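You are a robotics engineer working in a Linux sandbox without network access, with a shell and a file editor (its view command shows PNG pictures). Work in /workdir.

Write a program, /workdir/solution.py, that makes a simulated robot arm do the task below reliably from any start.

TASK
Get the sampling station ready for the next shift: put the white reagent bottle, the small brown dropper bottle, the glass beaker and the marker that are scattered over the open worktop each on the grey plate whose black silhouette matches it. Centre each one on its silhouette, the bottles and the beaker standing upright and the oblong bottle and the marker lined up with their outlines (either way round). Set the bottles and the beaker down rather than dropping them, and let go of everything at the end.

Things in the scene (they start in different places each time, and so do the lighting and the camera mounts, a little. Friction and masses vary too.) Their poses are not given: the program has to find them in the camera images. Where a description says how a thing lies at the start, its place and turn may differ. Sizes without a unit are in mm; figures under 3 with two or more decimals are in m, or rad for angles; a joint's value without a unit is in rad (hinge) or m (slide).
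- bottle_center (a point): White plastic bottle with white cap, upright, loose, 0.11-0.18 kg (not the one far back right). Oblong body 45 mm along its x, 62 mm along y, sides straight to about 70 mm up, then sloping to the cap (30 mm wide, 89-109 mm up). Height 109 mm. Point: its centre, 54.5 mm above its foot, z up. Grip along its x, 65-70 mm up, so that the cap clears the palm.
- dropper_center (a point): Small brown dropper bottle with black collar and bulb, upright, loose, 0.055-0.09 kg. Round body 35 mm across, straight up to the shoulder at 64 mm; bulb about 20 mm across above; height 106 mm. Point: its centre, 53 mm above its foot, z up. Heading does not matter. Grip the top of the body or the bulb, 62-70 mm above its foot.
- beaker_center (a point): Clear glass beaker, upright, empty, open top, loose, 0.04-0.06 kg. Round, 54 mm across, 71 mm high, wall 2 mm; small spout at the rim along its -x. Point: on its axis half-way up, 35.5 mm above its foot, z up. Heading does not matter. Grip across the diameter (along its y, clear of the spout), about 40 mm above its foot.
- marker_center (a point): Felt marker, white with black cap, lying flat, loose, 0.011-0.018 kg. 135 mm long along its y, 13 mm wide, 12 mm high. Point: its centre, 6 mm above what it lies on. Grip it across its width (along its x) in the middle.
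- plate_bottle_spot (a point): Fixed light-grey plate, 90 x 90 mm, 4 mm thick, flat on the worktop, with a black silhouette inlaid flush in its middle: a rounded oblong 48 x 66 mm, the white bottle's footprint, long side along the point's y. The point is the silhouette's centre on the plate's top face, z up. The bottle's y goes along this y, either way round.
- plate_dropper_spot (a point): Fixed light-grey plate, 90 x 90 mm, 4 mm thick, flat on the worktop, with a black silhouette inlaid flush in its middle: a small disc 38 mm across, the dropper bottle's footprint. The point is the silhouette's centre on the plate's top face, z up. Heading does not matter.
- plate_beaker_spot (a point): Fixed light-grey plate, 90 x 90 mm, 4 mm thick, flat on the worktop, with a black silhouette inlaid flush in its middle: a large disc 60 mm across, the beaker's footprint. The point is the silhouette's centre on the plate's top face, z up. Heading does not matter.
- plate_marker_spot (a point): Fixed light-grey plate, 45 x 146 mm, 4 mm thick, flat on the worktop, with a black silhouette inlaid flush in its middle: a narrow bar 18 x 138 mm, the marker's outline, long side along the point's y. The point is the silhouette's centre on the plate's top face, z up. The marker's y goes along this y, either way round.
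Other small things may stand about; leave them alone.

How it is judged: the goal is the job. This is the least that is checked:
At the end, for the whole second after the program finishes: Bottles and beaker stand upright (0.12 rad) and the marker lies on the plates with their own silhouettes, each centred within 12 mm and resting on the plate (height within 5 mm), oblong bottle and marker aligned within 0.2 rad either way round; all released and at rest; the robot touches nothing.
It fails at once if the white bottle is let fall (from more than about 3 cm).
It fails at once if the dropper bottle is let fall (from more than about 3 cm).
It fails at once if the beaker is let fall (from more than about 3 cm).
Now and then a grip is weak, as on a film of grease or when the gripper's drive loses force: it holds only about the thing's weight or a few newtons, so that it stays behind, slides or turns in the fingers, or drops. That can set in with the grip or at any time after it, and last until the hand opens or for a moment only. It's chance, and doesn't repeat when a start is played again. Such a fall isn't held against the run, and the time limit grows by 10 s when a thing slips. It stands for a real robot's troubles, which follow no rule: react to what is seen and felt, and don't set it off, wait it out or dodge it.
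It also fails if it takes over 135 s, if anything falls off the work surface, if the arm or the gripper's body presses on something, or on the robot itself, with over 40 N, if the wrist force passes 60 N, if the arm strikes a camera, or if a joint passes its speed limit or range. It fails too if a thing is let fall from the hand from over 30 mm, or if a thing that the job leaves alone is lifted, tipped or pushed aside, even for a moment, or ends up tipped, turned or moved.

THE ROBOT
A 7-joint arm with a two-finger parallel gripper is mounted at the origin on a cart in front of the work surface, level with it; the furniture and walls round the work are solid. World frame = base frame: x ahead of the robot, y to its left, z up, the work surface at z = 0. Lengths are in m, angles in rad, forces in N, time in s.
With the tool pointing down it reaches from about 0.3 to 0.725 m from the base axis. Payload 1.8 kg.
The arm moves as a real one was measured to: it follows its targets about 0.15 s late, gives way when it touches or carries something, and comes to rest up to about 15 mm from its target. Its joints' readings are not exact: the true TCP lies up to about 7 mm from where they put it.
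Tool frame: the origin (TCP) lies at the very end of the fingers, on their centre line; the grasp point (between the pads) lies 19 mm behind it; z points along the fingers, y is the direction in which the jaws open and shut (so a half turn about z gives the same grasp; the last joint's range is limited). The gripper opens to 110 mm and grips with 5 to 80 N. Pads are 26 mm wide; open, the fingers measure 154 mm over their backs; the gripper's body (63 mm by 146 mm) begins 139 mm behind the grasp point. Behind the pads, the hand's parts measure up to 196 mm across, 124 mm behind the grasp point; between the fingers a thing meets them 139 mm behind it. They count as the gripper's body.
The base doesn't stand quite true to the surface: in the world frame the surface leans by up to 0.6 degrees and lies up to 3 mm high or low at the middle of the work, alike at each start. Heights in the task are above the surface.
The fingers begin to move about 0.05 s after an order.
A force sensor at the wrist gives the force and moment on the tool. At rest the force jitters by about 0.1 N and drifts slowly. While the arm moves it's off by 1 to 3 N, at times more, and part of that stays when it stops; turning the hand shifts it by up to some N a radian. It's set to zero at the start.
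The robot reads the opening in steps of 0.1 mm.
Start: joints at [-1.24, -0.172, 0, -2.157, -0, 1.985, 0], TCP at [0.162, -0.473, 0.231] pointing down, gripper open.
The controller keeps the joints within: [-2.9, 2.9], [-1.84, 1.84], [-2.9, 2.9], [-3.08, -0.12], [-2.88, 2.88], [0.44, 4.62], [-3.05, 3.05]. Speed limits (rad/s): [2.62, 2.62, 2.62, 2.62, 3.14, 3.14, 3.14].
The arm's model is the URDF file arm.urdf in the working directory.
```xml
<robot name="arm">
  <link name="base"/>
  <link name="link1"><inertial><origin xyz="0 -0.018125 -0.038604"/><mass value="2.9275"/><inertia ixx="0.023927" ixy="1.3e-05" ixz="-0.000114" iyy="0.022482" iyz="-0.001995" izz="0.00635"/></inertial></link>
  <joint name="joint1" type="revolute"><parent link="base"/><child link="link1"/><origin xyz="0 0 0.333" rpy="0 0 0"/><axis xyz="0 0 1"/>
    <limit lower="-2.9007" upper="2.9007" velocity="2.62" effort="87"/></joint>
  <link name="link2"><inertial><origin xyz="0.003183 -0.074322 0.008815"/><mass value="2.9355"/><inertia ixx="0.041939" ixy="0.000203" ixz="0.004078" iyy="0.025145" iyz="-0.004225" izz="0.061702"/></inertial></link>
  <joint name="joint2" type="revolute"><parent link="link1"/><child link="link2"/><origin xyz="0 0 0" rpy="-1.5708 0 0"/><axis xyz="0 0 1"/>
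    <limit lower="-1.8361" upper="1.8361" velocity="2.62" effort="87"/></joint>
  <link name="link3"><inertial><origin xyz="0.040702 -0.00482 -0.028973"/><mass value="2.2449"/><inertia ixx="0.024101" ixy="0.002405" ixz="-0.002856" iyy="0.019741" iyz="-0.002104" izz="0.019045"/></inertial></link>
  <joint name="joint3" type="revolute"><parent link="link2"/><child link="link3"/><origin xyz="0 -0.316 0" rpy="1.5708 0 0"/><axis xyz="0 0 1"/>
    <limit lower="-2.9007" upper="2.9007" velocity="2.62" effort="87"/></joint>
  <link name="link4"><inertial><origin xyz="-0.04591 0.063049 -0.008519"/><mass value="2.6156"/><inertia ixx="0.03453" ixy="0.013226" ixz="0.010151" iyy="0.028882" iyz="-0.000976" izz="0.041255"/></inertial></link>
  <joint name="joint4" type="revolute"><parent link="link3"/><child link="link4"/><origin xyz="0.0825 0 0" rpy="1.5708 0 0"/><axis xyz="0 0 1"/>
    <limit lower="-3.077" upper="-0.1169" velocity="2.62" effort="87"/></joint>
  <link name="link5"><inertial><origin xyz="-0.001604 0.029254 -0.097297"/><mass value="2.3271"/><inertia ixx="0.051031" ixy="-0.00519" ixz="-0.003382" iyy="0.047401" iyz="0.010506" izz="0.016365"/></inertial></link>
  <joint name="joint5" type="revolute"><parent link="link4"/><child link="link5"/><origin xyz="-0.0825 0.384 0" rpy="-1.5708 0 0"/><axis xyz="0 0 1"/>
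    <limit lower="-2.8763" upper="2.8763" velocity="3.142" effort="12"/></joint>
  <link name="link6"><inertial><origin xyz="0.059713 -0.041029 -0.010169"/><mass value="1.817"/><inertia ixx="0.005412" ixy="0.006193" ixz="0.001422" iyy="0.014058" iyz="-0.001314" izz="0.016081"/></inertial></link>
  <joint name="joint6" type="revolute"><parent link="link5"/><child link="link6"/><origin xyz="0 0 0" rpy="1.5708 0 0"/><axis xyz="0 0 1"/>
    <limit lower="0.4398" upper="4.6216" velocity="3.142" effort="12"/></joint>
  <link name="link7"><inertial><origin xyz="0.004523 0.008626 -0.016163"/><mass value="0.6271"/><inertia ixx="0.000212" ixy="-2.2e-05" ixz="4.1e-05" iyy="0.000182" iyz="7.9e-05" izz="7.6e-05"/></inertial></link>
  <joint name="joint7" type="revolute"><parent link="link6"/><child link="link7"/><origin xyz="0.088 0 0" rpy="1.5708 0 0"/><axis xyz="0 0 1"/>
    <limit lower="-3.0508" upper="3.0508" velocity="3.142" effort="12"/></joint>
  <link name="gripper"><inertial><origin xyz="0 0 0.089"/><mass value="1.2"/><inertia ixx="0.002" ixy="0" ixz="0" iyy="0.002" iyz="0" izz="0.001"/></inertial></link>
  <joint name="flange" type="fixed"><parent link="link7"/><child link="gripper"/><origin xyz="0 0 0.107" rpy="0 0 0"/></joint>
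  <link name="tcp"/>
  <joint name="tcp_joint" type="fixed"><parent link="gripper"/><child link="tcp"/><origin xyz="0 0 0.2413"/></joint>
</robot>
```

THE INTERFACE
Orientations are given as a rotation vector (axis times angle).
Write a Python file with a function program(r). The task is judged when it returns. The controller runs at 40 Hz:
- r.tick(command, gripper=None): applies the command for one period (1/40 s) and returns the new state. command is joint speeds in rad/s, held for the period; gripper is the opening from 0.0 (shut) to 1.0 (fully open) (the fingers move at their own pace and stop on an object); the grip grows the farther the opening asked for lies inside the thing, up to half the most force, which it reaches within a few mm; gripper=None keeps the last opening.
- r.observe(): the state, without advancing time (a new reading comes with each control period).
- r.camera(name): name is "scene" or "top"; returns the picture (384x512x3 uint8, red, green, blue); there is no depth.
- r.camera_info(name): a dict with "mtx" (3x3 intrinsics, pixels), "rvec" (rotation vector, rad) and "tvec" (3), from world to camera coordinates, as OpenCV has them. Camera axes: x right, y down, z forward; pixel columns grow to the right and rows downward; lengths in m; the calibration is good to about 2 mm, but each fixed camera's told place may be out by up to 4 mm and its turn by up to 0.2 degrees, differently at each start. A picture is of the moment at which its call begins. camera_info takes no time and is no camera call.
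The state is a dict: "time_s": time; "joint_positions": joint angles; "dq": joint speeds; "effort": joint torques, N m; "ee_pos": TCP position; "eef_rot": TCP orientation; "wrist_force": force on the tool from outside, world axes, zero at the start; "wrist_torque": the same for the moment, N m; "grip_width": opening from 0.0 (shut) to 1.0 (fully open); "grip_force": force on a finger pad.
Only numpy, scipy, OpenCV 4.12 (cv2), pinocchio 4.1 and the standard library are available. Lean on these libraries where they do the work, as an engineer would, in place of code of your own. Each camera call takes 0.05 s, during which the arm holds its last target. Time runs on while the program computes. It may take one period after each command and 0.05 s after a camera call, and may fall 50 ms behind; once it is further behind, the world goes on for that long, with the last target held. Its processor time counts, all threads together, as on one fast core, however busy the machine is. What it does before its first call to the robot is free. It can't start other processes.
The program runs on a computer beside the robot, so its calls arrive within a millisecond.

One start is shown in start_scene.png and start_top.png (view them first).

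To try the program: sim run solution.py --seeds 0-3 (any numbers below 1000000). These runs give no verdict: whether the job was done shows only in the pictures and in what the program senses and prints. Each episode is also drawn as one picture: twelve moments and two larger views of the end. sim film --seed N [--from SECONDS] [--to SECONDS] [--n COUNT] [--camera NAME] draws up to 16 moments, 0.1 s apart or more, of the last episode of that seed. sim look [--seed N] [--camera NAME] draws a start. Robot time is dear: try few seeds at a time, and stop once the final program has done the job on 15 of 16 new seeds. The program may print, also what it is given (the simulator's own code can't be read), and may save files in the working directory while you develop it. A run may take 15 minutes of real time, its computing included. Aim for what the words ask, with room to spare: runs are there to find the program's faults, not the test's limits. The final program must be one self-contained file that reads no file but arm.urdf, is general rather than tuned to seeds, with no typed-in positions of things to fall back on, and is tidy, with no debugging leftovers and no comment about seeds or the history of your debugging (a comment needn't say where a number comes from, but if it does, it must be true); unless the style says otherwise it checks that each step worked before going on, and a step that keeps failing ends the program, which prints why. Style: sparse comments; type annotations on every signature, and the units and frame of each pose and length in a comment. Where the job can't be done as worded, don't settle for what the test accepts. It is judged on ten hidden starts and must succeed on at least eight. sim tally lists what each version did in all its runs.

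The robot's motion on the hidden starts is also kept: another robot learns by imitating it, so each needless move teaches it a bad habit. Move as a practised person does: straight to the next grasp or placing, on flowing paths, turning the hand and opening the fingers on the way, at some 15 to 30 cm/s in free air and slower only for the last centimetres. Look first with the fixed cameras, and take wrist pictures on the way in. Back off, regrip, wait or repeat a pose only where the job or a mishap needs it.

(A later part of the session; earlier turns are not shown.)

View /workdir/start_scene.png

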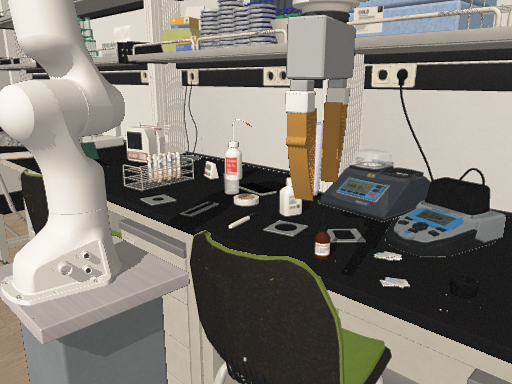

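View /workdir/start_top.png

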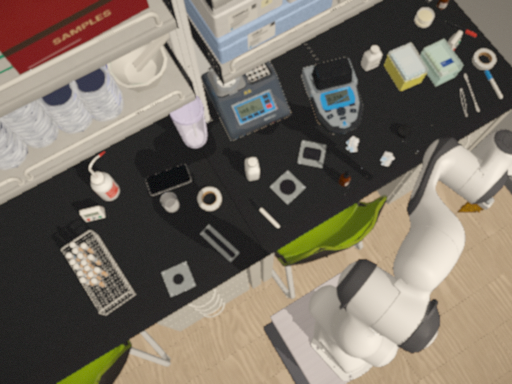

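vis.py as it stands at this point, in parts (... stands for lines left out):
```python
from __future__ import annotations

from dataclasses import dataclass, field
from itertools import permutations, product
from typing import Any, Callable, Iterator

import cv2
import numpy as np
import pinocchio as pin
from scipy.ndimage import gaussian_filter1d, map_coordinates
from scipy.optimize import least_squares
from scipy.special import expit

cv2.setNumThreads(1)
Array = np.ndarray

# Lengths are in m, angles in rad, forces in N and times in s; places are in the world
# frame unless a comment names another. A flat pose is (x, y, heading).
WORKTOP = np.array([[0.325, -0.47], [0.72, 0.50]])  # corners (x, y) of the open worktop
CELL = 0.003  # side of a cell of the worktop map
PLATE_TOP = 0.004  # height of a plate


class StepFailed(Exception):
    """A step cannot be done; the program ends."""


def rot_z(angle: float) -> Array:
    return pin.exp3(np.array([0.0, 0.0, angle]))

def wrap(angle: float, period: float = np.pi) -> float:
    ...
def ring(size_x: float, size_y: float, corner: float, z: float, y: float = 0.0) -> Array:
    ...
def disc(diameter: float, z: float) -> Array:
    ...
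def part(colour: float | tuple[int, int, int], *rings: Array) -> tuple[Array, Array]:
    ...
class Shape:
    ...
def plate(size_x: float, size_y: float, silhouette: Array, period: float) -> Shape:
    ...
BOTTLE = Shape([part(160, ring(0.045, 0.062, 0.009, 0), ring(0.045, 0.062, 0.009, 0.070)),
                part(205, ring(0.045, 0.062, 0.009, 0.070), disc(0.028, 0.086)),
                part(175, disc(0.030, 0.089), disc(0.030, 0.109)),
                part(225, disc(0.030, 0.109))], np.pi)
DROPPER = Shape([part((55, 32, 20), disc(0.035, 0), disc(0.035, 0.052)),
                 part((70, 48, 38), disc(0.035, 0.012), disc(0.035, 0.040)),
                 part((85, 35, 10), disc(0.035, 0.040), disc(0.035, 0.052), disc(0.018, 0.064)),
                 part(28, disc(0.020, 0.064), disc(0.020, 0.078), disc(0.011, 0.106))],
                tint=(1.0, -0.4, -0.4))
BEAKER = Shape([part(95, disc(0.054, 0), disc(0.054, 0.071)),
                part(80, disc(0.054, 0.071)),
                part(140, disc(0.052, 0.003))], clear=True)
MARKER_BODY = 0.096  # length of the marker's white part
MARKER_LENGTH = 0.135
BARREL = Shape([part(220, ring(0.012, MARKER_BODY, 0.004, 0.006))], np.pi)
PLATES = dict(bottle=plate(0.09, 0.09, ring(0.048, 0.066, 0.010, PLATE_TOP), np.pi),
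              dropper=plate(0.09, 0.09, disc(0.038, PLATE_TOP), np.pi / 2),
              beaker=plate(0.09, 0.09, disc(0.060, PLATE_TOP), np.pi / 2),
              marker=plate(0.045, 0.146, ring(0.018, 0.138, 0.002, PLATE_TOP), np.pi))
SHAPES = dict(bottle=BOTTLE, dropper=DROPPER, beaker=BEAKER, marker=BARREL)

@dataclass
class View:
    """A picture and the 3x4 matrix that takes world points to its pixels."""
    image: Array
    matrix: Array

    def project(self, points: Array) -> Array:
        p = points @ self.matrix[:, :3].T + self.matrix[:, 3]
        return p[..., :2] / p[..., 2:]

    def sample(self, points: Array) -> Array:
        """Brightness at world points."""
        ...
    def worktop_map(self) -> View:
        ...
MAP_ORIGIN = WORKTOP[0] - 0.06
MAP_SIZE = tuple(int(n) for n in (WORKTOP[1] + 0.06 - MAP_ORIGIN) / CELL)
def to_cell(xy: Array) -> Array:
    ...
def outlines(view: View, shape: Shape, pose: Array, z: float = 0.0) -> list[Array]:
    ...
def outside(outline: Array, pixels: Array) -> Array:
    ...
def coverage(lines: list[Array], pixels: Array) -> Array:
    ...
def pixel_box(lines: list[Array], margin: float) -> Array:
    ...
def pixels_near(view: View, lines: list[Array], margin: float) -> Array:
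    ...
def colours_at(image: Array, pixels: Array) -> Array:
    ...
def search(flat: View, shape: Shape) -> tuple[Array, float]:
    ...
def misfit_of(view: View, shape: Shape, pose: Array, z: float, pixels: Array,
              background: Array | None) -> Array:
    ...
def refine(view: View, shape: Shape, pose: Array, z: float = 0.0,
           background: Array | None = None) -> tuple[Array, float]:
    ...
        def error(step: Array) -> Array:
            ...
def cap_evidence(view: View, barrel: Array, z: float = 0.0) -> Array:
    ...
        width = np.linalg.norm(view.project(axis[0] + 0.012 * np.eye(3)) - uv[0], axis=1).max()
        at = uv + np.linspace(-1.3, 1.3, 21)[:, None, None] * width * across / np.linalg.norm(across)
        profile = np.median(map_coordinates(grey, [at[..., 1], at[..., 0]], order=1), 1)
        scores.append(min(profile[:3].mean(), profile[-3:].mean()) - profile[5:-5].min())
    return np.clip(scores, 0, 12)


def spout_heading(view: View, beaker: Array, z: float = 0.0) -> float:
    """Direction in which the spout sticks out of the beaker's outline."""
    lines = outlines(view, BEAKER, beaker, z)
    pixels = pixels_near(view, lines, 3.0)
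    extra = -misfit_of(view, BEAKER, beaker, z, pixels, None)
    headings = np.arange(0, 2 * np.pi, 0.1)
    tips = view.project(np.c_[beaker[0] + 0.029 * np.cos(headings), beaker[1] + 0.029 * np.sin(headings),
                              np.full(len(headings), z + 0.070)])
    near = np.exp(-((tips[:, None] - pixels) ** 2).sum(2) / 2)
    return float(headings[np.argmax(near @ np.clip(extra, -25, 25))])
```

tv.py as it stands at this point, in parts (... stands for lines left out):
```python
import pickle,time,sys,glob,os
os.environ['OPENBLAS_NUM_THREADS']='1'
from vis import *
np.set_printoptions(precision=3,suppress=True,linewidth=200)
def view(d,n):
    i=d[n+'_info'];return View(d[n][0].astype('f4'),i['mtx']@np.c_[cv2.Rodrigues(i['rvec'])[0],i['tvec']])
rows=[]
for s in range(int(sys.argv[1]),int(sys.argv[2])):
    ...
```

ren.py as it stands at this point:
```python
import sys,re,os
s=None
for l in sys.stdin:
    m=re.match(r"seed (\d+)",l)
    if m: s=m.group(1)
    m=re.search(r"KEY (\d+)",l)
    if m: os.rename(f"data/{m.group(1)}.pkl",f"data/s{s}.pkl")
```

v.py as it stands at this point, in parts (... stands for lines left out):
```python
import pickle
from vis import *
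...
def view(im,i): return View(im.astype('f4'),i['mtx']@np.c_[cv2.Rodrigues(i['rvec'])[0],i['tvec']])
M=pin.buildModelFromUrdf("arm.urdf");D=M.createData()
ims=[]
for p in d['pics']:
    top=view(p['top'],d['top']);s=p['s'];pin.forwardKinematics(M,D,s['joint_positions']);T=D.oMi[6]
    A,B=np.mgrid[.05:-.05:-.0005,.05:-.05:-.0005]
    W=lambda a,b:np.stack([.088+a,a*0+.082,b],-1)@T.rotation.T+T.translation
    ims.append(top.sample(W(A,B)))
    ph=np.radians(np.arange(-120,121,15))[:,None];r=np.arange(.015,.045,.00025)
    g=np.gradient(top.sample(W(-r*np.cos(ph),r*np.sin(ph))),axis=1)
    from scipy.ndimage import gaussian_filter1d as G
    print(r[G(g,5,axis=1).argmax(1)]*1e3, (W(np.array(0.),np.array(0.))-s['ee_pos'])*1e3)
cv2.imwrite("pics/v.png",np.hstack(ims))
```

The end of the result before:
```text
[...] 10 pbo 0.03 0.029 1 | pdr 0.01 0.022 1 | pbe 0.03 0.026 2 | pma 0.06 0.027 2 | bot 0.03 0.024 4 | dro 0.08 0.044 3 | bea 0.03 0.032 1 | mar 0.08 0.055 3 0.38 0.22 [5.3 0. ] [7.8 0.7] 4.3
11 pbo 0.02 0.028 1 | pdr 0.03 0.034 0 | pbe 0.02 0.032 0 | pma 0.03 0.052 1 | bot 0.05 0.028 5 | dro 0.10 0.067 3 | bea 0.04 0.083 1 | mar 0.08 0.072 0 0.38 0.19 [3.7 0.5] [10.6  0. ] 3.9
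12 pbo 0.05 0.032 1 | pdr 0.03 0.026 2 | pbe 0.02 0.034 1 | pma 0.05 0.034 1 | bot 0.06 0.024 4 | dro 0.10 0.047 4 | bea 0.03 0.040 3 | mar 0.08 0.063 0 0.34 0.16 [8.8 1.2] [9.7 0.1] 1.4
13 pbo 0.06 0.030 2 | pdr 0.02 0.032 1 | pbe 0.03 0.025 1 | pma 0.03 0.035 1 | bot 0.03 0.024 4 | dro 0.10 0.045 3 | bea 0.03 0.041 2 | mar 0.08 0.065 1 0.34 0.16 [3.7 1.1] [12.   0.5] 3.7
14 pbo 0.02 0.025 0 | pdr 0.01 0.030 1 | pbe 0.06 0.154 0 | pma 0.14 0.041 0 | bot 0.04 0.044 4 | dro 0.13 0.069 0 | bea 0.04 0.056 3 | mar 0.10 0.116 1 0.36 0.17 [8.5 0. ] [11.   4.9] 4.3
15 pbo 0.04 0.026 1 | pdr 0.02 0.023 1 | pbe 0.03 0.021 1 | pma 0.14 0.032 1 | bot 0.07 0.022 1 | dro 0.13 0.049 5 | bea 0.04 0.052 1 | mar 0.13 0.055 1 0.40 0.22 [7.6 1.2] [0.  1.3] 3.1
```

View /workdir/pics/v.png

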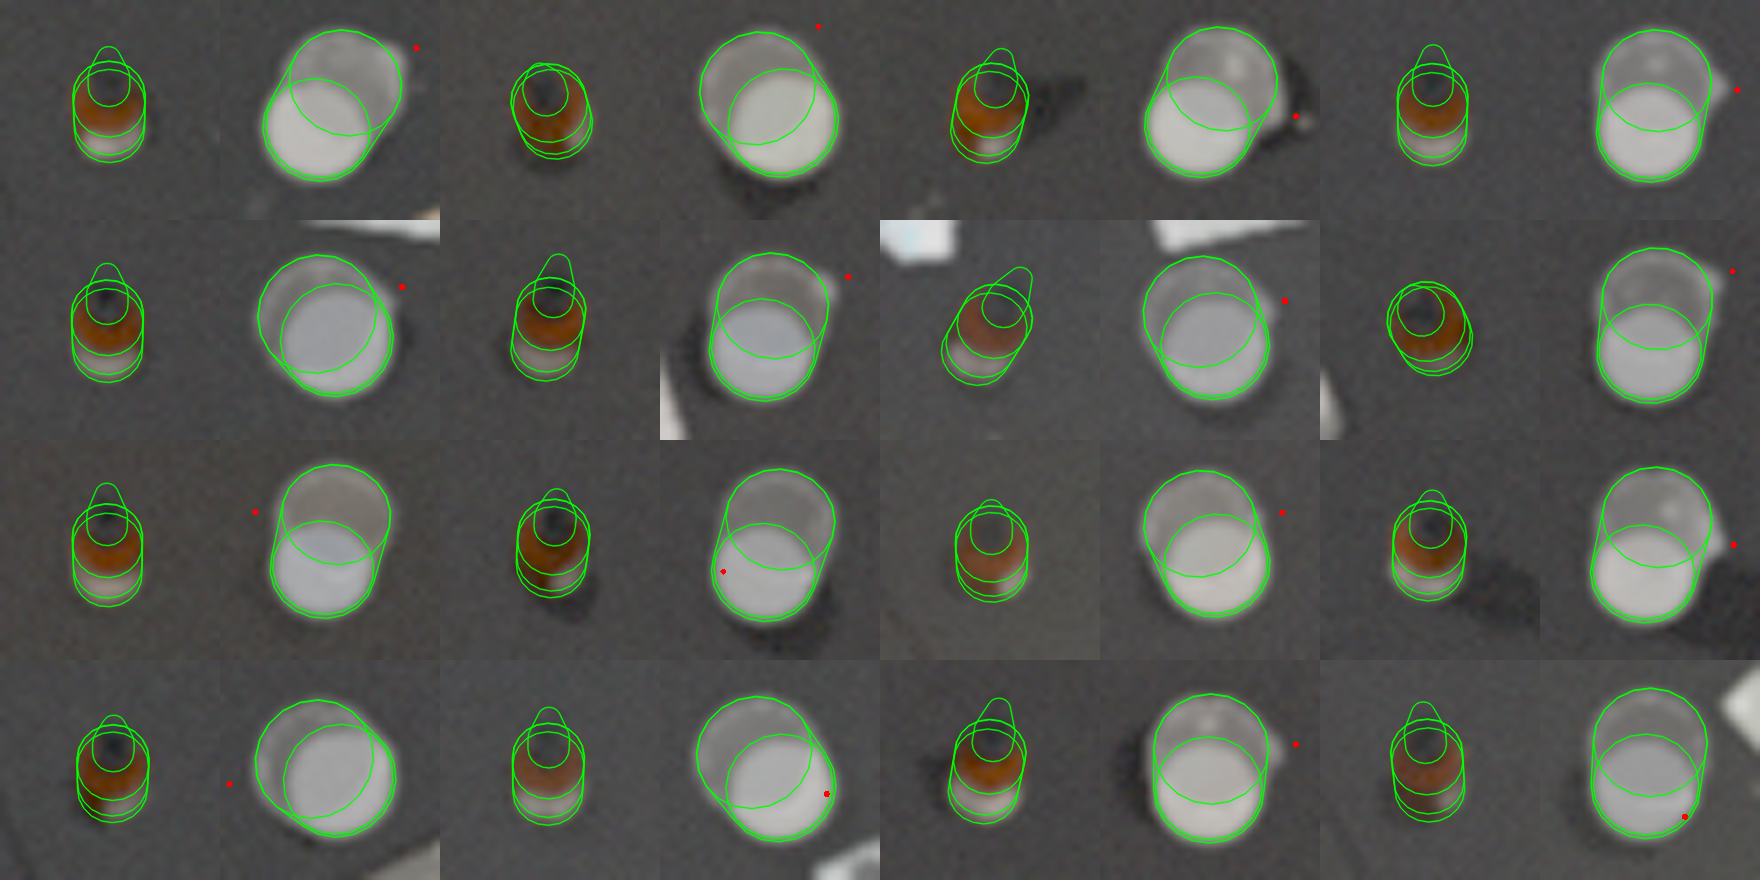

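```bash
cd /workdir; python - <<'E'
s=open('vis.py').read()
i=s.index("def spout_heading")
s=s[:i]+'''def spout_heading(view: View, beaker: Array, z: float = 0.0) -> float:
    """Direction of the spout: a bump on the beaker's outline, or else towards the camera."""
    lines = outlines(view, BEAKER, beaker, z)
    pixels = pixels_near(view, lines, 3.0)
    extra = -misfit_of(view, BEAKER, beaker, z, pixels, None) * (outside(lines[0], pixels) > 0.3)
    headings = np.arange(0, 2 * np.pi, 0.1)
    tips = view.project(0.029 * circle(headings) + [*beaker[:2], z + 0.070])
    bump = np.exp(-((tips[:, None] - pixels) ** 2).sum(2) / 2) @ np.clip(extra, -25, 25)
    if bump.max() > 25:
        return float(headings[np.argmax(bump)])
    return float(np.arctan2(*(view.eye[:2] - beaker[:2])[::-1]))


def wrist_offset(view: View, link6: pin.SE3) -> Array | None:
    """Where the top camera sees the wrist, less where the joint readings put it (x, y).

    It goes by the near edge of the dark cap on the last joint's axis.
    """
    centre = link6.act(WRIST_CAP)
    backwards = np.arctan2(*-link6.rotation[1::-1, 0])
    rays = circle(backwards + np.linspace(-1.3, 1.3, 21))
    steps = np.linspace(-0.013, 0.013, 53)
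    shift = np.zeros(2)
    for _ in range(2):
        points = centre + [*shift, 0] + (WRIST_CAP_RADIUS + steps)[:, None, None] * rays
        slope = gaussian_filter1d(view.sample(points), 3, axis=0, order=1, mode="nearest")
        edge = steps[slope.argmax(0)]
        fit = least_squares(lambda d: rays[:, :2] @ d - edge, np.zeros(2), jac=lambda d: rays[:, :2],
                            loss="cauchy", f_scale=0.002, gtol=1e-12)
        shift += fit.x
    good = np.mean(abs(fit.fun) < 0.002) > 0.7 and np.median(slope.max(0)) > 2
    return shift if good and np.linalg.norm(shift) < 0.018 else None
'''
s=s.replace('''def wrap(''','''def circle(angles: Array) -> Array:
    return np.c_[np.cos(angles), np.sin(angles), np.zeros(len(angles))]


def wrap(''')
s=s.replace('''    def project(self''','''    @property
    def eye(self) -> Array:
        return -np.linalg.solve(self.matrix[:, :3], self.matrix[:, 3])

    def project(self''')
s=s.replace('''PLATE_TOP = 0.004  # height of a plate
''','''PLATE_TOP = 0.004  # height of a plate
WRIST_CAP = np.array([0.088, 0.082, 0.0])  # centre of the wrist's dark cap, in link6's frame
WRIST_CAP_RADIUS = 0.0325
''')
open('vis.py','w').write(s)
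E
cat > rest.py <<'E'


# ---------------------------------------------------------------- arm

DT = 1 / 40
FULL_OPENING = 0.110
CRUISE, DESCENT, CREEP = 0.28, 0.16, 0.028  # speeds, m/s
TURN_RATE = 1.4  # rad/s
# A hand pose is (x, y, z, yaw) of the TCP, pointing down; the jaws move at right angles to yaw.


def hand_rotation(yaw: float) -> Array:
    return rot_z(yaw) @ np.diag([1.0, -1.0, -1.0])


def timed(waypoints: list[Array], speeds: list[float], blend: float = 0.5) -> Array:
    """One hand pose per period along the waypoints, corners rounded over `blend` seconds."""
    points = np.array(waypoints)
    legs = np.diff(points, axis=0)
    spans = np.maximum(np.linalg.norm(legs[:, :3], axis=1) / speeds, abs(legs[:, 3]) / TURN_RATE)
    times = np.r_[0, np.cumsum(spans + 1e-6)]
    kernel = np.hanning(int(blend / DT) + 2)[1:-1]
    at = np.arange(2 - len(kernel), times[-1] / DT + len(kernel)) * DT
    return np.array([np.convolve(np.interp(at, times, c), kernel / kernel.sum(), "valid")
                     for c in points.T]).T


class Arm:
    """Follows hand poses, making up for the servo's lag and friction."""

    # Servo model: stiffness and damping of the flange (shift, turn) and of the joints.
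    FLANGE_STIFFNESS = np.repeat([550.0, 7.0], 3)
    FLANGE_DAMPING = np.repeat([48.0, 1.5], 3)
    JOINT_STIFFNESS = np.diag([55.0, 22, 69, 13, 35, 22, 11])
    JOINT_DAMPING = np.diag([8.0, 5, 5.5, 4, 3, 2.5, 1.5])
    FRICTION = np.array([1.1, 0.9, 0.7, 0.55, 0.4, 0.55, 0.3])  # N m

    def __init__(self, robot: Any) -> None:
        self.robot = robot
        self.model = pin.buildModelFromUrdf("arm.urdf")
        self.data = self.model.createData()
        self.tcp, self.flange = (self.model.getFrameId(name) for name in ("tcp", "gripper"))
        self.state = robot.observe()
        self.q = np.array(self.state["joint_positions"])
        self.target = self.q.copy()
        self.speed, self.lead, self.drag, self.trim = np.zeros((4, 7))
        x_axis = pin.exp3(self.state["eef_rot"])[:, 0]
        self.pose = np.r_[self.state["ee_pos"], np.arctan2(x_axis[1], x_axis[0])]
        self.opening = self.wanted_opening = self.width
        self.finger_speed = 0.1

    @property
    def width(self) -> float:
        return self.state["grip_width"] * FULL_OPENING

    def solve(self, pose: Array, q: Array, rounds: int = 2) -> Array:
        """Joint angles near q for a hand pose, the elbow kept upright."""
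        q = q.copy()
        for _ in range(rounds):
            jacobian = pin.computeFrameJacobian(self.model, self.data, q, self.tcp, pin.LOCAL_WORLD_ALIGNED)
            now = pin.updateFramePlacement(self.model, self.data, self.tcp)
            error = np.r_[pose[:3] - now.translation, pin.log3(hand_rotation(pose[3]) @ now.rotation.T)]
            rows = np.vstack([jacobian, np.eye(7)[2]])
            q += np.linalg.solve(rows.T @ rows + 1e-5 * np.eye(7), rows.T @ np.r_[error, -q[2]])
        return q

    def links(self, q: Array) -> list[pin.SE3]:
        """Frames of the base and the seven links."""
        pin.forwardKinematics(self.model, self.data, q)
        return [frame.copy() for frame in self.data.oMi]

    def set_fingers(self, opening: float, speed: float = 0.1) -> None:
        self.wanted_opening, self.finger_speed = min(opening, FULL_OPENING), speed

    def step(self, pose: Array) -> None:
        """Go to a hand pose in one period."""
        q = self.solve(pose, self.q)
        speed = (q - self.q) / DT
        jacobian = pin.computeFrameJacobian(self.model, self.data, q, self.flange, pin.LOCAL_WORLD_ALIGNED)
        stiffness = jacobian.T * self.FLANGE_STIFFNESS @ jacobian + self.JOINT_STIFFNESS
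        damping = jacobian.T * self.FLANGE_DAMPING @ jacobian + self.JOINT_DAMPING
        self.drag = np.clip(self.drag + speed * DT / 0.002, -1, 1)
        torque = (damping @ speed + self.FRICTION * self.drag
                  + pin.crba(self.model, self.data, q) @ (speed - self.speed) / DT)
        error = self.q - self.state["joint_positions"]
        self.trim = np.clip(self.trim + 4.0 * DT * np.clip(error, -0.01, 0.01), -0.04, 0.04)
        self.lead += 0.5 * (np.linalg.solve(stiffness, torque) + 2 * DT * speed + 0.6 * error - self.lead)
        limit = 0.75 * self.model.velocityLimit
        command = np.clip((q + self.lead + self.trim - self.target) / DT, -limit, limit)
        self.target += command * DT
        self.q, self.speed, self.pose = q, speed, np.array(pose)
        reach = self.finger_speed * DT
        self.opening += np.clip(self.wanted_opening - self.opening, -reach, reach)
        self.state = self.robot.tick(command, float(self.opening / FULL_OPENING))

    def hold(self, seconds: float) -> None:
        for _ in range(round(seconds / DT)):
            self.step(self.pose)

    def look(self, camera: str = "top") -> View:
        info = self.robot.camera_info(camera)
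        matrix = info["mtx"] @ np.c_[cv2.Rodrigues(info["rvec"])[0], info["tvec"]]
        return View(self.robot.camera(camera).astype(np.float32), matrix)


# ---------------------------------------------------------------- planning

@dataclass(frozen=True)
class Grip:
    width: float  # of the thing between the jaws
    tip: float  # height of the fingertips above the thing's foot
    height: float  # of the thing
    radius: float  # of the thing, seen from above


GRIPS = dict(bottle=Grip(0.045, 0.047, 0.109, 0.036), dropper=Grip(0.035, 0.043, 0.106, 0.018),
             beaker=Grip(0.054, 0.021, 0.071, 0.032), marker=Grip(0.013, 0.0, 0.012, 0.068))
JAW_ROOM = 0.030  # opening beyond a thing's width
CLEARANCE = 0.030  # kept over things in the way
CLUTTER_HEIGHT, APPARATUS_HEIGHT = 0.035, 0.12  # allowed for small and large unknown things
SHELF_X = 0.72  # the wrist stays short of the shelves


def solid(name: str, pose: Array) -> Array:
    """Points on the surface of a thing standing at a flat pose."""
    if name == "marker":
        points = np.linspace([0, -MARKER_LENGTH / 2, 0.012], [0, MARKER_LENGTH / 2, 0.012], 12)
    else:
        points = np.vstack([p for p, _ in SHAPES[name].parts])[::2]
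    return points @ rot_z(pose[2]).T + [*pose[:2], 0]


def find_clutter(flat: View, known: list[tuple[Shape, Array]]) -> Array:
    """Points on top of whatever else stands on the worktop."""
    brightness = flat.image.max(2)
    mask = (brightness > np.median(brightness) + 45).astype(np.uint8)
    mask[:, :int(to_cell(WORKTOP[0])[0]) + 4] = 0
    erase = np.zeros_like(mask)
    for shape, pose in known:
        for line in outlines(flat, shape, pose):
            cv2.fillConvexPoly(erase, line.round().astype(np.int32), 1)
    mask[cv2.dilate(erase, np.ones((7, 7), np.uint8)) > 0] = 0
    count, labels, stats, _ = cv2.connectedComponentsWithStats(mask)
    points = [np.zeros((0, 3))]
    for k in range(1, count):
        if stats[k, cv2.CC_STAT_AREA] >= 12:
            small = max(stats[k, 2:4]) * CELL < 0.11
            cells = np.unique(np.argwhere(labels == k)[:, ::-1] // 3, axis=0) * 3 + 1
            height = CLUTTER_HEIGHT if small else APPARATUS_HEIGHT
            points.append(np.c_[MAP_ORIGIN + cells * CELL, np.full(len(cells), height)])
    return np.vstack(points)


def finger_gap(hand: Array, opening: float, obstacles: Array) -> float:
    """Least distance from the open fingers, which thicken upwards, to the obstacles."""
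    local = (obstacles - hand[:3]) @ rot_z(hand[3])
    local = local[local[:, 2] > -0.012]
    back = opening / 2 + np.clip(0.008 + 0.45 * local[:, 2], 0.008, 0.045)
    gaps = np.hypot(np.maximum(abs(local[:, 0]) - 0.018, 0), np.maximum(abs(local[:, 1]) - back, 0))
    return float(gaps.min(initial=1.0))


def awkwardness(hands: Array) -> float:
    """Cost of hand poses that bring the wrist's handle near the shelves or its joint near the limit."""
    handle = hands[:, 0] + 0.09 * np.cos(hands[:, 3] - np.pi / 4)
    last_joint = np.arctan2(hands[:, 1], hands[:, 0]) - hands[:, 3]
    return 200 * max(handle.max() - SHELF_X, 0) + 100 * max(abs(last_joint).max() - 2.7, 0)


def route(start: Array, goal: Array, obstacles: Array, radius: float, hang: float) -> tuple[float, Array]:
    """Cost and hand poses of an arch from start to goal, over or round the obstacles.

    What must clear them has the given radius and reaches `hang` below the fingertips.
    """
    u = np.linspace(0, 1, 25)[:, None]
    chord = (goal - start)[:2]
    length = np.linalg.norm(chord) + 1e-9
    best = (np.inf, np.zeros(0))
    for bend in (0, 0.03, -0.03, 0.06, -0.06, 0.09, -0.09, 0.13, -0.13):
        if abs(bend) > 0.4 * length:
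            break
        path = start + u * (goal - start)
        path[:, :2] += bend * 4 * u * (1 - u) * chord[::-1] * [-1, 1] / length
        near = cdist(path[:, :2], obstacles[:, :2]) < radius + 0.02
        floor = (near * obstacles[:, 2]).max(1, initial=0) + hang + CLEARANCE
        floor = np.maximum(floor, path[:, 2] + min(0.03, 0.1 * length) * 4 * (u * (1 - u))[:, 0])
        along = u[:, 0] * length
        z = (floor - 0.7 * abs(along - along[:, None])).max(1)
        path[:, 2] = np.minimum(np.maximum.accumulate(z), np.maximum.accumulate(z[::-1])[::-1])
        travel = np.linalg.norm(np.diff(np.vstack([start, path, goal])[:, :3], axis=0), axis=1).sum()
        cost = travel / CRUISE + 10 * (path[:, 2].max() - max(start[2], goal[2])) + awkwardness(path)
        cost += 100 * max(0.34 - np.hypot(*path[:, :2].T).min(), 0)
        if hang or radius > 0.06:
            cost += 100 * max(min(0.38, start[0], goal[0]) - path[:, 0].min(), 0)
        if cost < best[0]:
            best = cost, path
    return best


@dataclass
class Thing:
    pose: Array  # flat pose of its middle; the beaker's heading is that of its spout
    plate: Array  # flat pose of its silhouette
    placed: bool = False
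    checked: bool = False
    tries: int = 0


def choose_grasp(name: str, thing: Thing, hand: Array, obstacles: Array) -> tuple[float, Array, Array]:
    """Cost, and the hand poses for picking and placing that need least turning and leave room."""
    grip = GRIPS[name]
    halves = np.pi * np.arange(-1, 2)
    if name == "dropper":
        picks = hand[3] + np.arange(-6, 7) * np.pi / 12
    elif name == "beaker":
        picks = (hand[3] + wrap(thing.pose[2] - hand[3]) + halves[:, None] + [-0.25, 0, 0.25]).ravel()
    else:
        picks = hand[3] + wrap(thing.pose[2] + np.pi / 2 - hand[3]) + halves
    if SHAPES[name].period:
        places = hand[3] + wrap(thing.plate[2] + np.pi / 2 - hand[3]) + halves
    else:
        places = np.r_[picks, hand[3] + np.arange(-4, 5) * np.pi / 6]

    def costs(xy: Array, yaws: Array) -> Array:
        hands = [np.r_[xy, grip.tip, yaw] for yaw in yaws]
        return np.array([awkwardness(h[None]) + 0.1 * abs(h[3] - np.arctan2(xy[1], xy[0]))
                         + 150 * max(0.025 - finger_gap(h, grip.width + JAW_ROOM, obstacles), 0)
                         for h in hands])

    total = ((costs(thing.pose[:2], picks) + 0.4 * abs(picks - hand[3]))[:, None]
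             + costs(thing.plate[:2], places) + 0.5 * abs(places - picks[:, None]))
    i, j = np.unravel_index(total.argmin(), total.shape)
    return (total[i, j], np.r_[thing.pose[:2], grip.tip, picks[i]],
            np.r_[thing.plate[:2], grip.tip + PLATE_TOP, places[j]])


# ---------------------------------------------------------------- the job

class Mishap(Exception):
    """Something went wrong that another try may mend."""


class Job:
    def __init__(self, robot: Any) -> None:
        self.arm = Arm(robot)
        self.offset = np.zeros(2)  # top camera's (x, y) less the joint readings'
        self.exit_height = 0.0  # the fingertips rise to this before they move off
        self.first_view = top = self.arm.look()
        scene = self.arm.look("scene")
        flat = top.worktop_map()
        self.things, known = {}, []
        for name in GRIPS:
            poses = []
            for shape, what in ((SHAPES[name], name), (PLATES[name], f"{name}'s plate")):
                guess, misfit = search(flat, shape)
                if misfit > 0.6:
                    raise StepFailed(f"the {what} is not to be seen")
                poses.append(refine(top, shape, guess)[0])
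                known.append((shape, poses[-1]))
            self.things[name] = Thing(*poses)
        self.clutter = find_clutter(flat, known)
        beaker, marker = self.things["beaker"], self.things["marker"]
        beaker.pose[2] = spout_heading(top, beaker.pose)
        ahead, behind = cap_evidence(top, marker.pose) + 0.5 * cap_evidence(scene, marker.pose)
        heading = marker.pose[2] + (np.pi if behind > ahead else 0)
        marker.pose = np.r_[marker.pose[:2] + CAP_SHIFT * rot_z(heading)[:2, 1], heading]

    def obstacles(self, but: str = "", moved: tuple[str, ...] = ()) -> Array:
        """Points of all but one thing, those named in `moved` taken as on their plates."""
        return np.vstack([self.clutter] + [solid(name, thing.plate if name in moved else thing.pose)
                                           for name, thing in self.things.items() if name != but])

    def best_order(self) -> tuple[str, ...]:
        """The order of the remaining things with the least travel and the most room."""
        moves = {}

        def total(order: tuple[str, ...]) -> float:
            cost, at = 0.0, self.arm.pose[:2]
            for k, name in enumerate(order):
                thing, key = self.things[name], (name, frozenset(order[:k]))
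                if key not in moves:
                    others = self.obstacles(name, order[:k])
                    grasp, pick, place = choose_grasp(name, thing, np.zeros(4), others)
                    moves[key] = grasp + self.carry_route(name, pick, place, others)[0]
                cost += moves[key] + np.linalg.norm(thing.pose[:2] - at) / CRUISE
                at = thing.plate[:2]
            return cost

        return min(permutations(n for n, t in self.things.items() if not t.placed), key=total)

    def carry_route(self, name: str, pick: Array, place: Array, others: Array) -> tuple[float, Array]:
        grip = GRIPS[name]
        rise = [0, 0, CLEARANCE, 0]
        return route(pick + rise, place + rise, others, max(grip.radius, grip.width / 2 + 0.035), grip.tip)

    def travel(self, path: Array, goal: Array, touch: bool, holding: float = 0.0) -> None:
        """Follow an arch and come down on the goal; with `touch`, creep on until something is felt.

        Poses are as the top camera sees them; `holding` is the width of a thing in the hand.
        """
        arm = self.arm
        here = arm.pose + [*self.offset, 0, 0]
        slow = goal + [0, 0, 0.016 if touch else 0, 0]
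        points, speeds = [here, *path, slow], [DESCENT] + [CRUISE] * (len(path) - 1) + [DESCENT]
        if touch:
            points, speeds = points + [goal - [0, 0, 0.018, 0]], speeds + [CREEP]
        poses = timed(points, speeds)
        over_goal = np.linalg.norm(poses[:, :2] - goal[:2], axis=1) < 0.004
        look_at = len(poses) - np.argmin(np.r_[over_goal[::-1], False])
        look_at = max(look_at, int(poses[:, 2].argmax()))
        seen, forces = self.offset, []
        for k, pose in enumerate(poses):
            if k == look_at:
                found = wrist_offset(arm.look(), arm.links(arm.state["joint_positions"])[6])
                print("   offset", None if found is None else (found * 1e3).round(1))  #DBG
                seen = seen if found is None else found
            self.offset = self.offset + 0.15 * (seen - self.offset)
            arm.step(pose - [*self.offset, 0, 0])
            if holding and arm.width < holding - 0.004:
                raise Mishap("it slipped from the fingers")
            forces.append(arm.state["wrist_force"][2])
            if k > max(look_at, 8):
                creeping = poses[k - 6, 2] - pose[2] < 6 * DT * 2 * CREEP
                if forces[-1] - np.median(forces[-10:-3]) > (2.5 if creeping else 7.0):
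                    if not touch:
                        raise Mishap("the fingers met something")
                    arm.step(np.r_[arm.pose[:2], arm.state["ee_pos"][2], arm.pose[3]])
                    return
        if touch:
            raise Mishap("nothing was felt underneath")

    def pick(self, name: str, pick: Array) -> None:
        arm, grip = self.arm, GRIPS[name]
        start = np.r_[arm.pose[:2] + self.offset, max(arm.pose[2], self.exit_height), arm.pose[3]]
        above = np.r_[pick[:2], grip.height + CLEARANCE, pick[3]]
        path = route(start, above, self.obstacles(), 0.058, 0.0)[1]
        arm.set_fingers(grip.width + JAW_ROOM, 0.04)
        self.travel(path, pick, touch=name == "marker")
        self.exit_height = grip.height + CLEARANCE
        arm.set_fingers(0.0, 0.09)
        if name == "marker":
            for pose in timed([arm.pose, arm.pose + [0, 0, 0.0015, 0]], [CREEP], 0.1):
                arm.step(pose)
        for _ in range(40):
            arm.hold(DT)
            if arm.state["grip_force"] > 20 or arm.width < 0.003:
                break
        arm.set_fingers(0.0, 0.4)
        arm.hold(0.1)
        print(f"   t {arm.state['time_s']:.1f} grip {name} w {arm.width*1e3:.1f} f {arm.state['grip_force']:.1f} at", (arm.state["ee_pos"]*1e3).round(1), ((arm.state["ee_pos"] - arm.pose[:3])*1e3).round(1))  #DBG
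        if abs(arm.width - grip.width) > 0.006:
            raise Mishap(f"the fingers closed to {arm.width * 1e3:.0f} mm")

    def place(self, name: str, place: Array) -> None:
        arm, thing = self.arm, self.things[name]
        here = np.r_[arm.state["ee_pos"] + [*self.offset, 0], arm.pose[3]]
        along_pads = (thing.pose[:2] - here[:2]) @ rot_z(here[3])[:2, 0]
        place = np.r_[place[:2] - along_pads * rot_z(place[3])[:2, 0], here[2] + PLATE_TOP, place[3]]
        path = self.carry_route(name, here, place, self.obstacles(name))[1]
        self.travel(path, place, touch=True, holding=arm.width)
        print(f"   t {arm.state['time_s']:.1f} down {name} w {arm.width*1e3:.1f} err", ((arm.state["ee_pos"] + [*self.offset, 0] - place[:3])*1e3).round(1))  #DBG
        self.release(name)
        thing.pose = np.r_[thing.plate[:2], thing.pose[2] + place[3] - here[3]]
        thing.placed = True

    def release(self, name: str) -> None:
        arm = self.arm
        opening = GRIPS[name].width + JAW_ROOM
        arm.opening = max(arm.opening, arm.width - 0.004)
        arm.set_fingers(opening, 0.09)
        for _ in range(60):
            arm.hold(DT)
            if arm.width > opening - 0.012:
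                return
        raise StepFailed("the fingers do not open")

    def hidden(self, q: Array, xy: Array) -> bool:
        """Whether the arm at joint angles q hides a thing at xy from the top camera."""
        links = [frame.translation for frame in self.arm.links(q)]
        tip = links[7] - [0, 0, 0.34]
        spine = np.vstack([np.linspace(a, b, 6) for a, b in pairwise([links[2], links[4], links[5], links[7], tip])])
        radii = np.repeat([0.11, 0.11, 0.11, 0.07], 6)
        point = np.r_[xy, 0.04]
        ray = self.first_view.eye - point
        return bool((np.linalg.norm(np.cross(spine - point, ray / np.linalg.norm(ray)), axis=1) < radii + 0.05).any())

    def stand_clear(self, places: list[Array]) -> None:
        """Move the hand the shortest way to where the top camera sees these places."""
        arm = self.arm
        start = np.r_[arm.pose[:2] + self.offset, max(arm.pose[2], self.exit_height), arm.pose[3]]
        options = [np.r_[r * np.cos(a), r * np.sin(a), 0.17, 0] for r in (0.36, 0.45, 0.54, 0.63)
                   for a in np.arange(-1.3, 1.31, 0.1)]
        options.sort(key=lambda p: np.linalg.norm(p[:2] - start[:2]))
        for goal in options:
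            goal[3] = start[3] + 0.5 * (np.arctan2(goal[1], goal[0]) - np.arctan2(start[1], start[0]))
            q = arm.solve(goal, arm.q, 6)
            if not awkwardness(goal[None]) and not any(self.hidden(q, xy) for xy in places):
                break
        path = route(start, goal, self.obstacles(), 0.058, 0.0)[1]
        for pose in timed([arm.pose + [*self.offset, 0, 0], *path], [DESCENT] + [CRUISE] * (len(path) - 1)):
            arm.step(pose - [*self.offset, 0, 0])

    def check(self, name: str, view: View) -> None:
        thing = self.things[name]
        guess = thing.pose.copy()
        if name == "marker":
            guess[:2] -= CAP_SHIFT * rot_z(guess[2])[:2, 1]
        pose, misfit = refine(view, SHAPES[name], guess, PLATE_TOP, self.first_view.image)
        print("   check", name, ((pose - guess) * 1e3).round(1), round(misfit, 3), round(wrap(pose[2] - thing.plate[2]), 3))  #DBG

    def run(self) -> None:
        for name in self.best_order():
            _, pick, place = choose_grasp(name, self.things[name], self.arm.pose, self.obstacles(name))
            self.pick(name, pick)
            self.place(name, place)
        self.stand_clear([t.plate[:2] for t in self.things.values()])
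        view = self.arm.look()
        for name in self.things:
            self.check(name, view)


def program(r: Any) -> None:
    try:
        Job(r).run()
    except (StepFailed, Mishap) as failure:
        print(f"Stopped: {failure}")
E
sed -i 's/^from itertools import permutations, product/from itertools import pairwise, permutations, product/; s/^from scipy.special/from scipy.spatial.distance import cdist\nfrom scipy.special/; s/^MARKER_LENGTH = 0.135/MARKER_LENGTH = 0.135\nCAP_SHIFT = (MARKER_LENGTH - MARKER_BODY) \/ 2  # from the middle of the white part to that of the marker/' vis.py
cat > wrap.txt <<'E'


_prog = program
def program(r):
    import pickle
    class W:
        log=[];pics=[]
        def tick(s,c,g=None):
            st=r.tick(c,g);s.log.append(dict(st,cmd=np.array(c),g=g,ref=ARM[0].pose.copy()));return st
        def observe(s): return r.observe()
        def camera_info(s,n): return r.camera_info(n)
        def camera(s,n):
            st=r.observe();im=r.camera(n);s.pics.append((n,st,im));return im
    ARM=[];oi=Arm.__init__
    def ni(self,rb): ARM.append(self);oi(self,rb)
    Arm.__init__=ni
    w=W()
    try: _prog(w)
    finally:
        w.camera('scene');w.camera('top')
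        k="%08d"%int(abs(r.camera_info("top")["tvec"][0])*1e8)
        pickle.dump(dict(log=w.log,pics=w.pics,top=r.camera_info('top'),scene=r.camera_info('scene')),open(f"logs/{k}.pkl","wb"));print("KEY",k)
E
cat > go.sh <<'E'
cat vis.py rest.py wrap.txt > dev.py; mkdir -p logs
sim run dev.py --seeds $1 > out.txt; sed 's/data/logs/g' ren.py > ren2.py; python ren2.py < out.txt; grep -v KEY out.txt; cat out.txt >> all_out.txt
E
cat > mock.py <<'E'
import pickle,time,sys,os
os.environ['OPENBLAS_NUM_THREADS']='1'
exec(open('vis.py').read()+open('rest.py').read())
np.set_printoptions(precision=2,suppress=True,linewidth=200)
class R:
    def __init__(s,d): s.d=d
    def observe(s): return s.d['s']
    def camera(s,n): return s.d[n][0]
    def camera_info(s,n): return s.d[n+'_info']
ims=[]
for s in range(int(sys.argv[1]),int(sys.argv[2])):
    d=pickle.load(open(f"data/s{s}.pkl","rb"));t=time.process_time();j=Job(R(d));t1=time.process_time();o=j.best_order();print(s,o,round(t1-t,2),round(time.process_time()-t1,2),round(j.things['beaker'].pose[2],1))
    im=cv2.resize(j.first_view.worktop_map().image.clip(0,255).astype('u1'),None,fx=2.5,fy=2.5);f=lambda p:tuple(((to_cell(p[:2])+.5)*2.5).astype(int).tolist())
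    for p in j.clutter: cv2.circle(im,f(p),1,(255,0,0) if p[2]>.1 else (255,0,255),-1)
    h=j.arm.pose
    for n in o:
        th=j.things[n];ob=j.obstacles(n);c,a,b=choose_grasp(n,th,h,ob);c2,path=j.carry_route(n,a,b,ob);h=b
        print('   ',n,round(c,1),a,b,'carry foot',round(path[:,2].max()-GRIPS[n].tip,3),'gap',round(finger_gap(a,GRIPS[n].width+JAW_ROOM,ob),3),round(finger_gap(b,GRIPS[n].width+JAW_ROOM,ob),3))
        for p in path: cv2.circle(im,f(p),2,(0,255,0) if p[2]-GRIPS[n].tip<.08 else (255,255,0),-1)
        for x in(a,b): v=rot_z(x[3])[:2,1]*(GRIPS[n].width+JAW_ROOM)/2;cv2.line(im,f(x[:2]+v),f(x[:2]-v),(0,255,255),2)
        th.pose=th.plate
    ims.append(im.transpose(1,0,2)[::-1,::-1])
cv2.imwrite("pics/v.png",np.vstack([np.hstack(ims[i:i+2]) for i in range(0,len(ims),2)])[...,::-1])
E
python mock.py 0 8
```

View /workdir/pics/v.png

```text
0 ('beaker', 'dropper', 'bottle', 'marker') 0.66 0.12 4.7
    beaker 0.3 [ 0.39 -0.33  0.02 -1.33] [ 0.45  0.32  0.03 -1.33] carry foot 0.062 gap 0.071 0.096
    dropper 0.2 [ 0.57  0.    0.04 -1.33] [ 0.42 -0.17  0.05 -1.33] carry foot 0.055 gap 0.129 0.093
    bottle 0.9 [ 0.57 -0.25  0.05 -1.91] [ 0.59  0.18  0.05 -2.35] carry foot 0.062 gap 0.089 0.043
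    marker 0.9 [ 0.47 -0.02  0.   -0.34] [ 0.43  0.14  0.   -0.26] carry foot 0.049 gap 0.08 0.094
1 ('marker', 'dropper', 'bottle', 'beaker') 0.57 0.13 4.6
    marker 0.6 [ 0.44 -0.32  0.   -0.46] [ 0.59  0.16  0.   -0.04] carry foot 0.065 gap 0.049 0.06
    dropper 0.1 [ 0.43  0.17  0.04 -0.04] [ 0.42 -0.06  0.05 -0.04] carry foot 0.055 gap 0.104 0.126
    bottle 1.3 [ 0.59 -0.07  0.05  1.  ] [0.48 0.4  0.05 2.29] carry foot 0.062 gap 0.069 0.052
    beaker 0.6 [0.55 0.3  0.02 1.71] [ 0.46 -0.2   0.03  1.71] carry foot 0.062 gap 0.052 0.066
2 ('dropper', 'beaker', 'bottle', 'marker') 0.6 0.12 3.6
    dropper 0.2 [ 0.48 -0.17  0.04 -1.24] [ 0.61 -0.22  0.05 -1.24] carry foot 0.046 gap 0.101 0.114
    beaker 0.7 [ 0.41 -0.34  0.02  0.21] [0.63 0.32 0.03 0.21] carry foot 0.065 gap 0.047 0.04
    bottle 0.4 [0.49 0.33 0.05 0.53] [0.6  0.14 0.05 0.92] carry foot 0.054 gap 0.082 0.061
    marker 0.4 [ 0.45 -0.04  0.    0.39] [0.42 0.2  0.   0.1 ] carry foot 0.056 gap 0.084 0.122
3 ('bottle', 'beaker', 'dropper', 'marker') 0.59 0.12 4.1
    bottle 1.0 [ 0.4  -0.33  0.05 -2.17] [ 0.46 -0.01  0.05 -1.43] carry foot 0.062 gap 0.065 0.108
    beaker 0.5 [ 0.6  -0.17  0.02 -1.93] [ 0.47 -0.17  0.03 -1.93] carry foot 0.082 gap 0.062 0.093
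    dropper 0.4 [ 0.63 -0.08  0.04 -1.93] [ 0.55  0.31  0.05 -1.93] carry foot 0.065 gap 0.097 0.15
    marker 1.1 [ 0.42  0.22  0.   -0.35] [0.46 0.4  0.   0.36] carry foot 0.05 gap 0.085 0.035
4 ('beaker', 'dropper', 'bottle', 'marker') 0.59 0.12 4.5
    beaker 0.5 [ 0.41  0.3   0.02 -1.53] [ 0.41 -0.37  0.03 -1.24] carry foot 0.065 gap 0.088 0.028
    dropper 0.2 [ 0.58 -0.05  0.04 -1.24] [ 0.48 -0.01  0.05 -1.24] carry foot 0.043 gap 0.121 0.125
    bottle 2.2 [ 0.59  0.17  0.05 -1.29] [ 0.48  0.23  0.05 -2.25] carry foot 0.045 gap 0.016 0.135
    marker 1.2 [0.61 0.3  0.   0.18] [ 0.44 -0.15  0.   -0.11] carry foot 0.136 gap 0.059 0.072
5 ('bottle', 'marker', 'beaker', 'dropper') 0.56 0.12 4.7
    bottle 1.3 [ 0.46 -0.33  0.05  0.33] [0.42 0.19 0.05 1.22] carry foot 0.101 gap 0.026 0.194
    marker 1.2 [ 0.61  0.33  0.   -0.51] [0.57 0.13 0.   0.27] carry foot 0.053 gap 0.092 0.092
    beaker 0.7 [ 0.45 -0.13  0.02  1.31] [ 0.46 -0.03  0.03  1.31] carry foot 0.042 gap 0.095 0.069
    dropper 0.2 [ 0.63 -0.23  0.04  1.31] [0.4  0.37 0.05 1.31] carry foot 0.065 gap 0.084 0.113
6 ('dropper', 'beaker', 'marker', 'bottle') 0.58 0.13 4.4
    dropper 0.4 [ 0.43 -0.41  0.04 -0.45] [ 0.65 -0.03  0.05 -0.45] carry foot 0.065 gap 0.026 0.114
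    beaker 0.8 [0.47 0.22 0.02 1.01] [ 0.48 -0.19  0.03  1.01] carry foot 0.062 gap 0.073 0.043
    marker 0.8 [ 0.46 -0.02  0.   -0.26] [0.44 0.38 0.   0.23] carry foot 0.062 gap 0.085 0.054
    bottle 0.7 [0.56 0.31 0.05 1.29] [0.56 0.16 0.05 1.38] carry foot 0.047 gap 0.117 0.153
7 ('dropper', 'beaker', 'marker', 'bottle') 0.61 0.11 4.5
    dropper 0.4 [ 0.4   0.24  0.04 -1.5 ] [ 0.42 -0.29  0.05 -1.5 ] carry foot 0.139 gap 0.033 0.088
    beaker 0.2 [ 0.58 -0.21  0.02 -1.53] [ 0.4  -0.16  0.03 -1.53] carry foot 0.051 gap 0.079 0.097
    marker 0.8 [ 0.6   0.27  0.   -0.39] [0.45 0.02 0.   0.04] carry foot 0.061 gap 0.086 0.099
    bottle 0.7 [ 0.42  0.32  0.05 -0.01] [0.53 0.18 0.05 1.13] carry foot 0.05 gap 0.114 0.282
```

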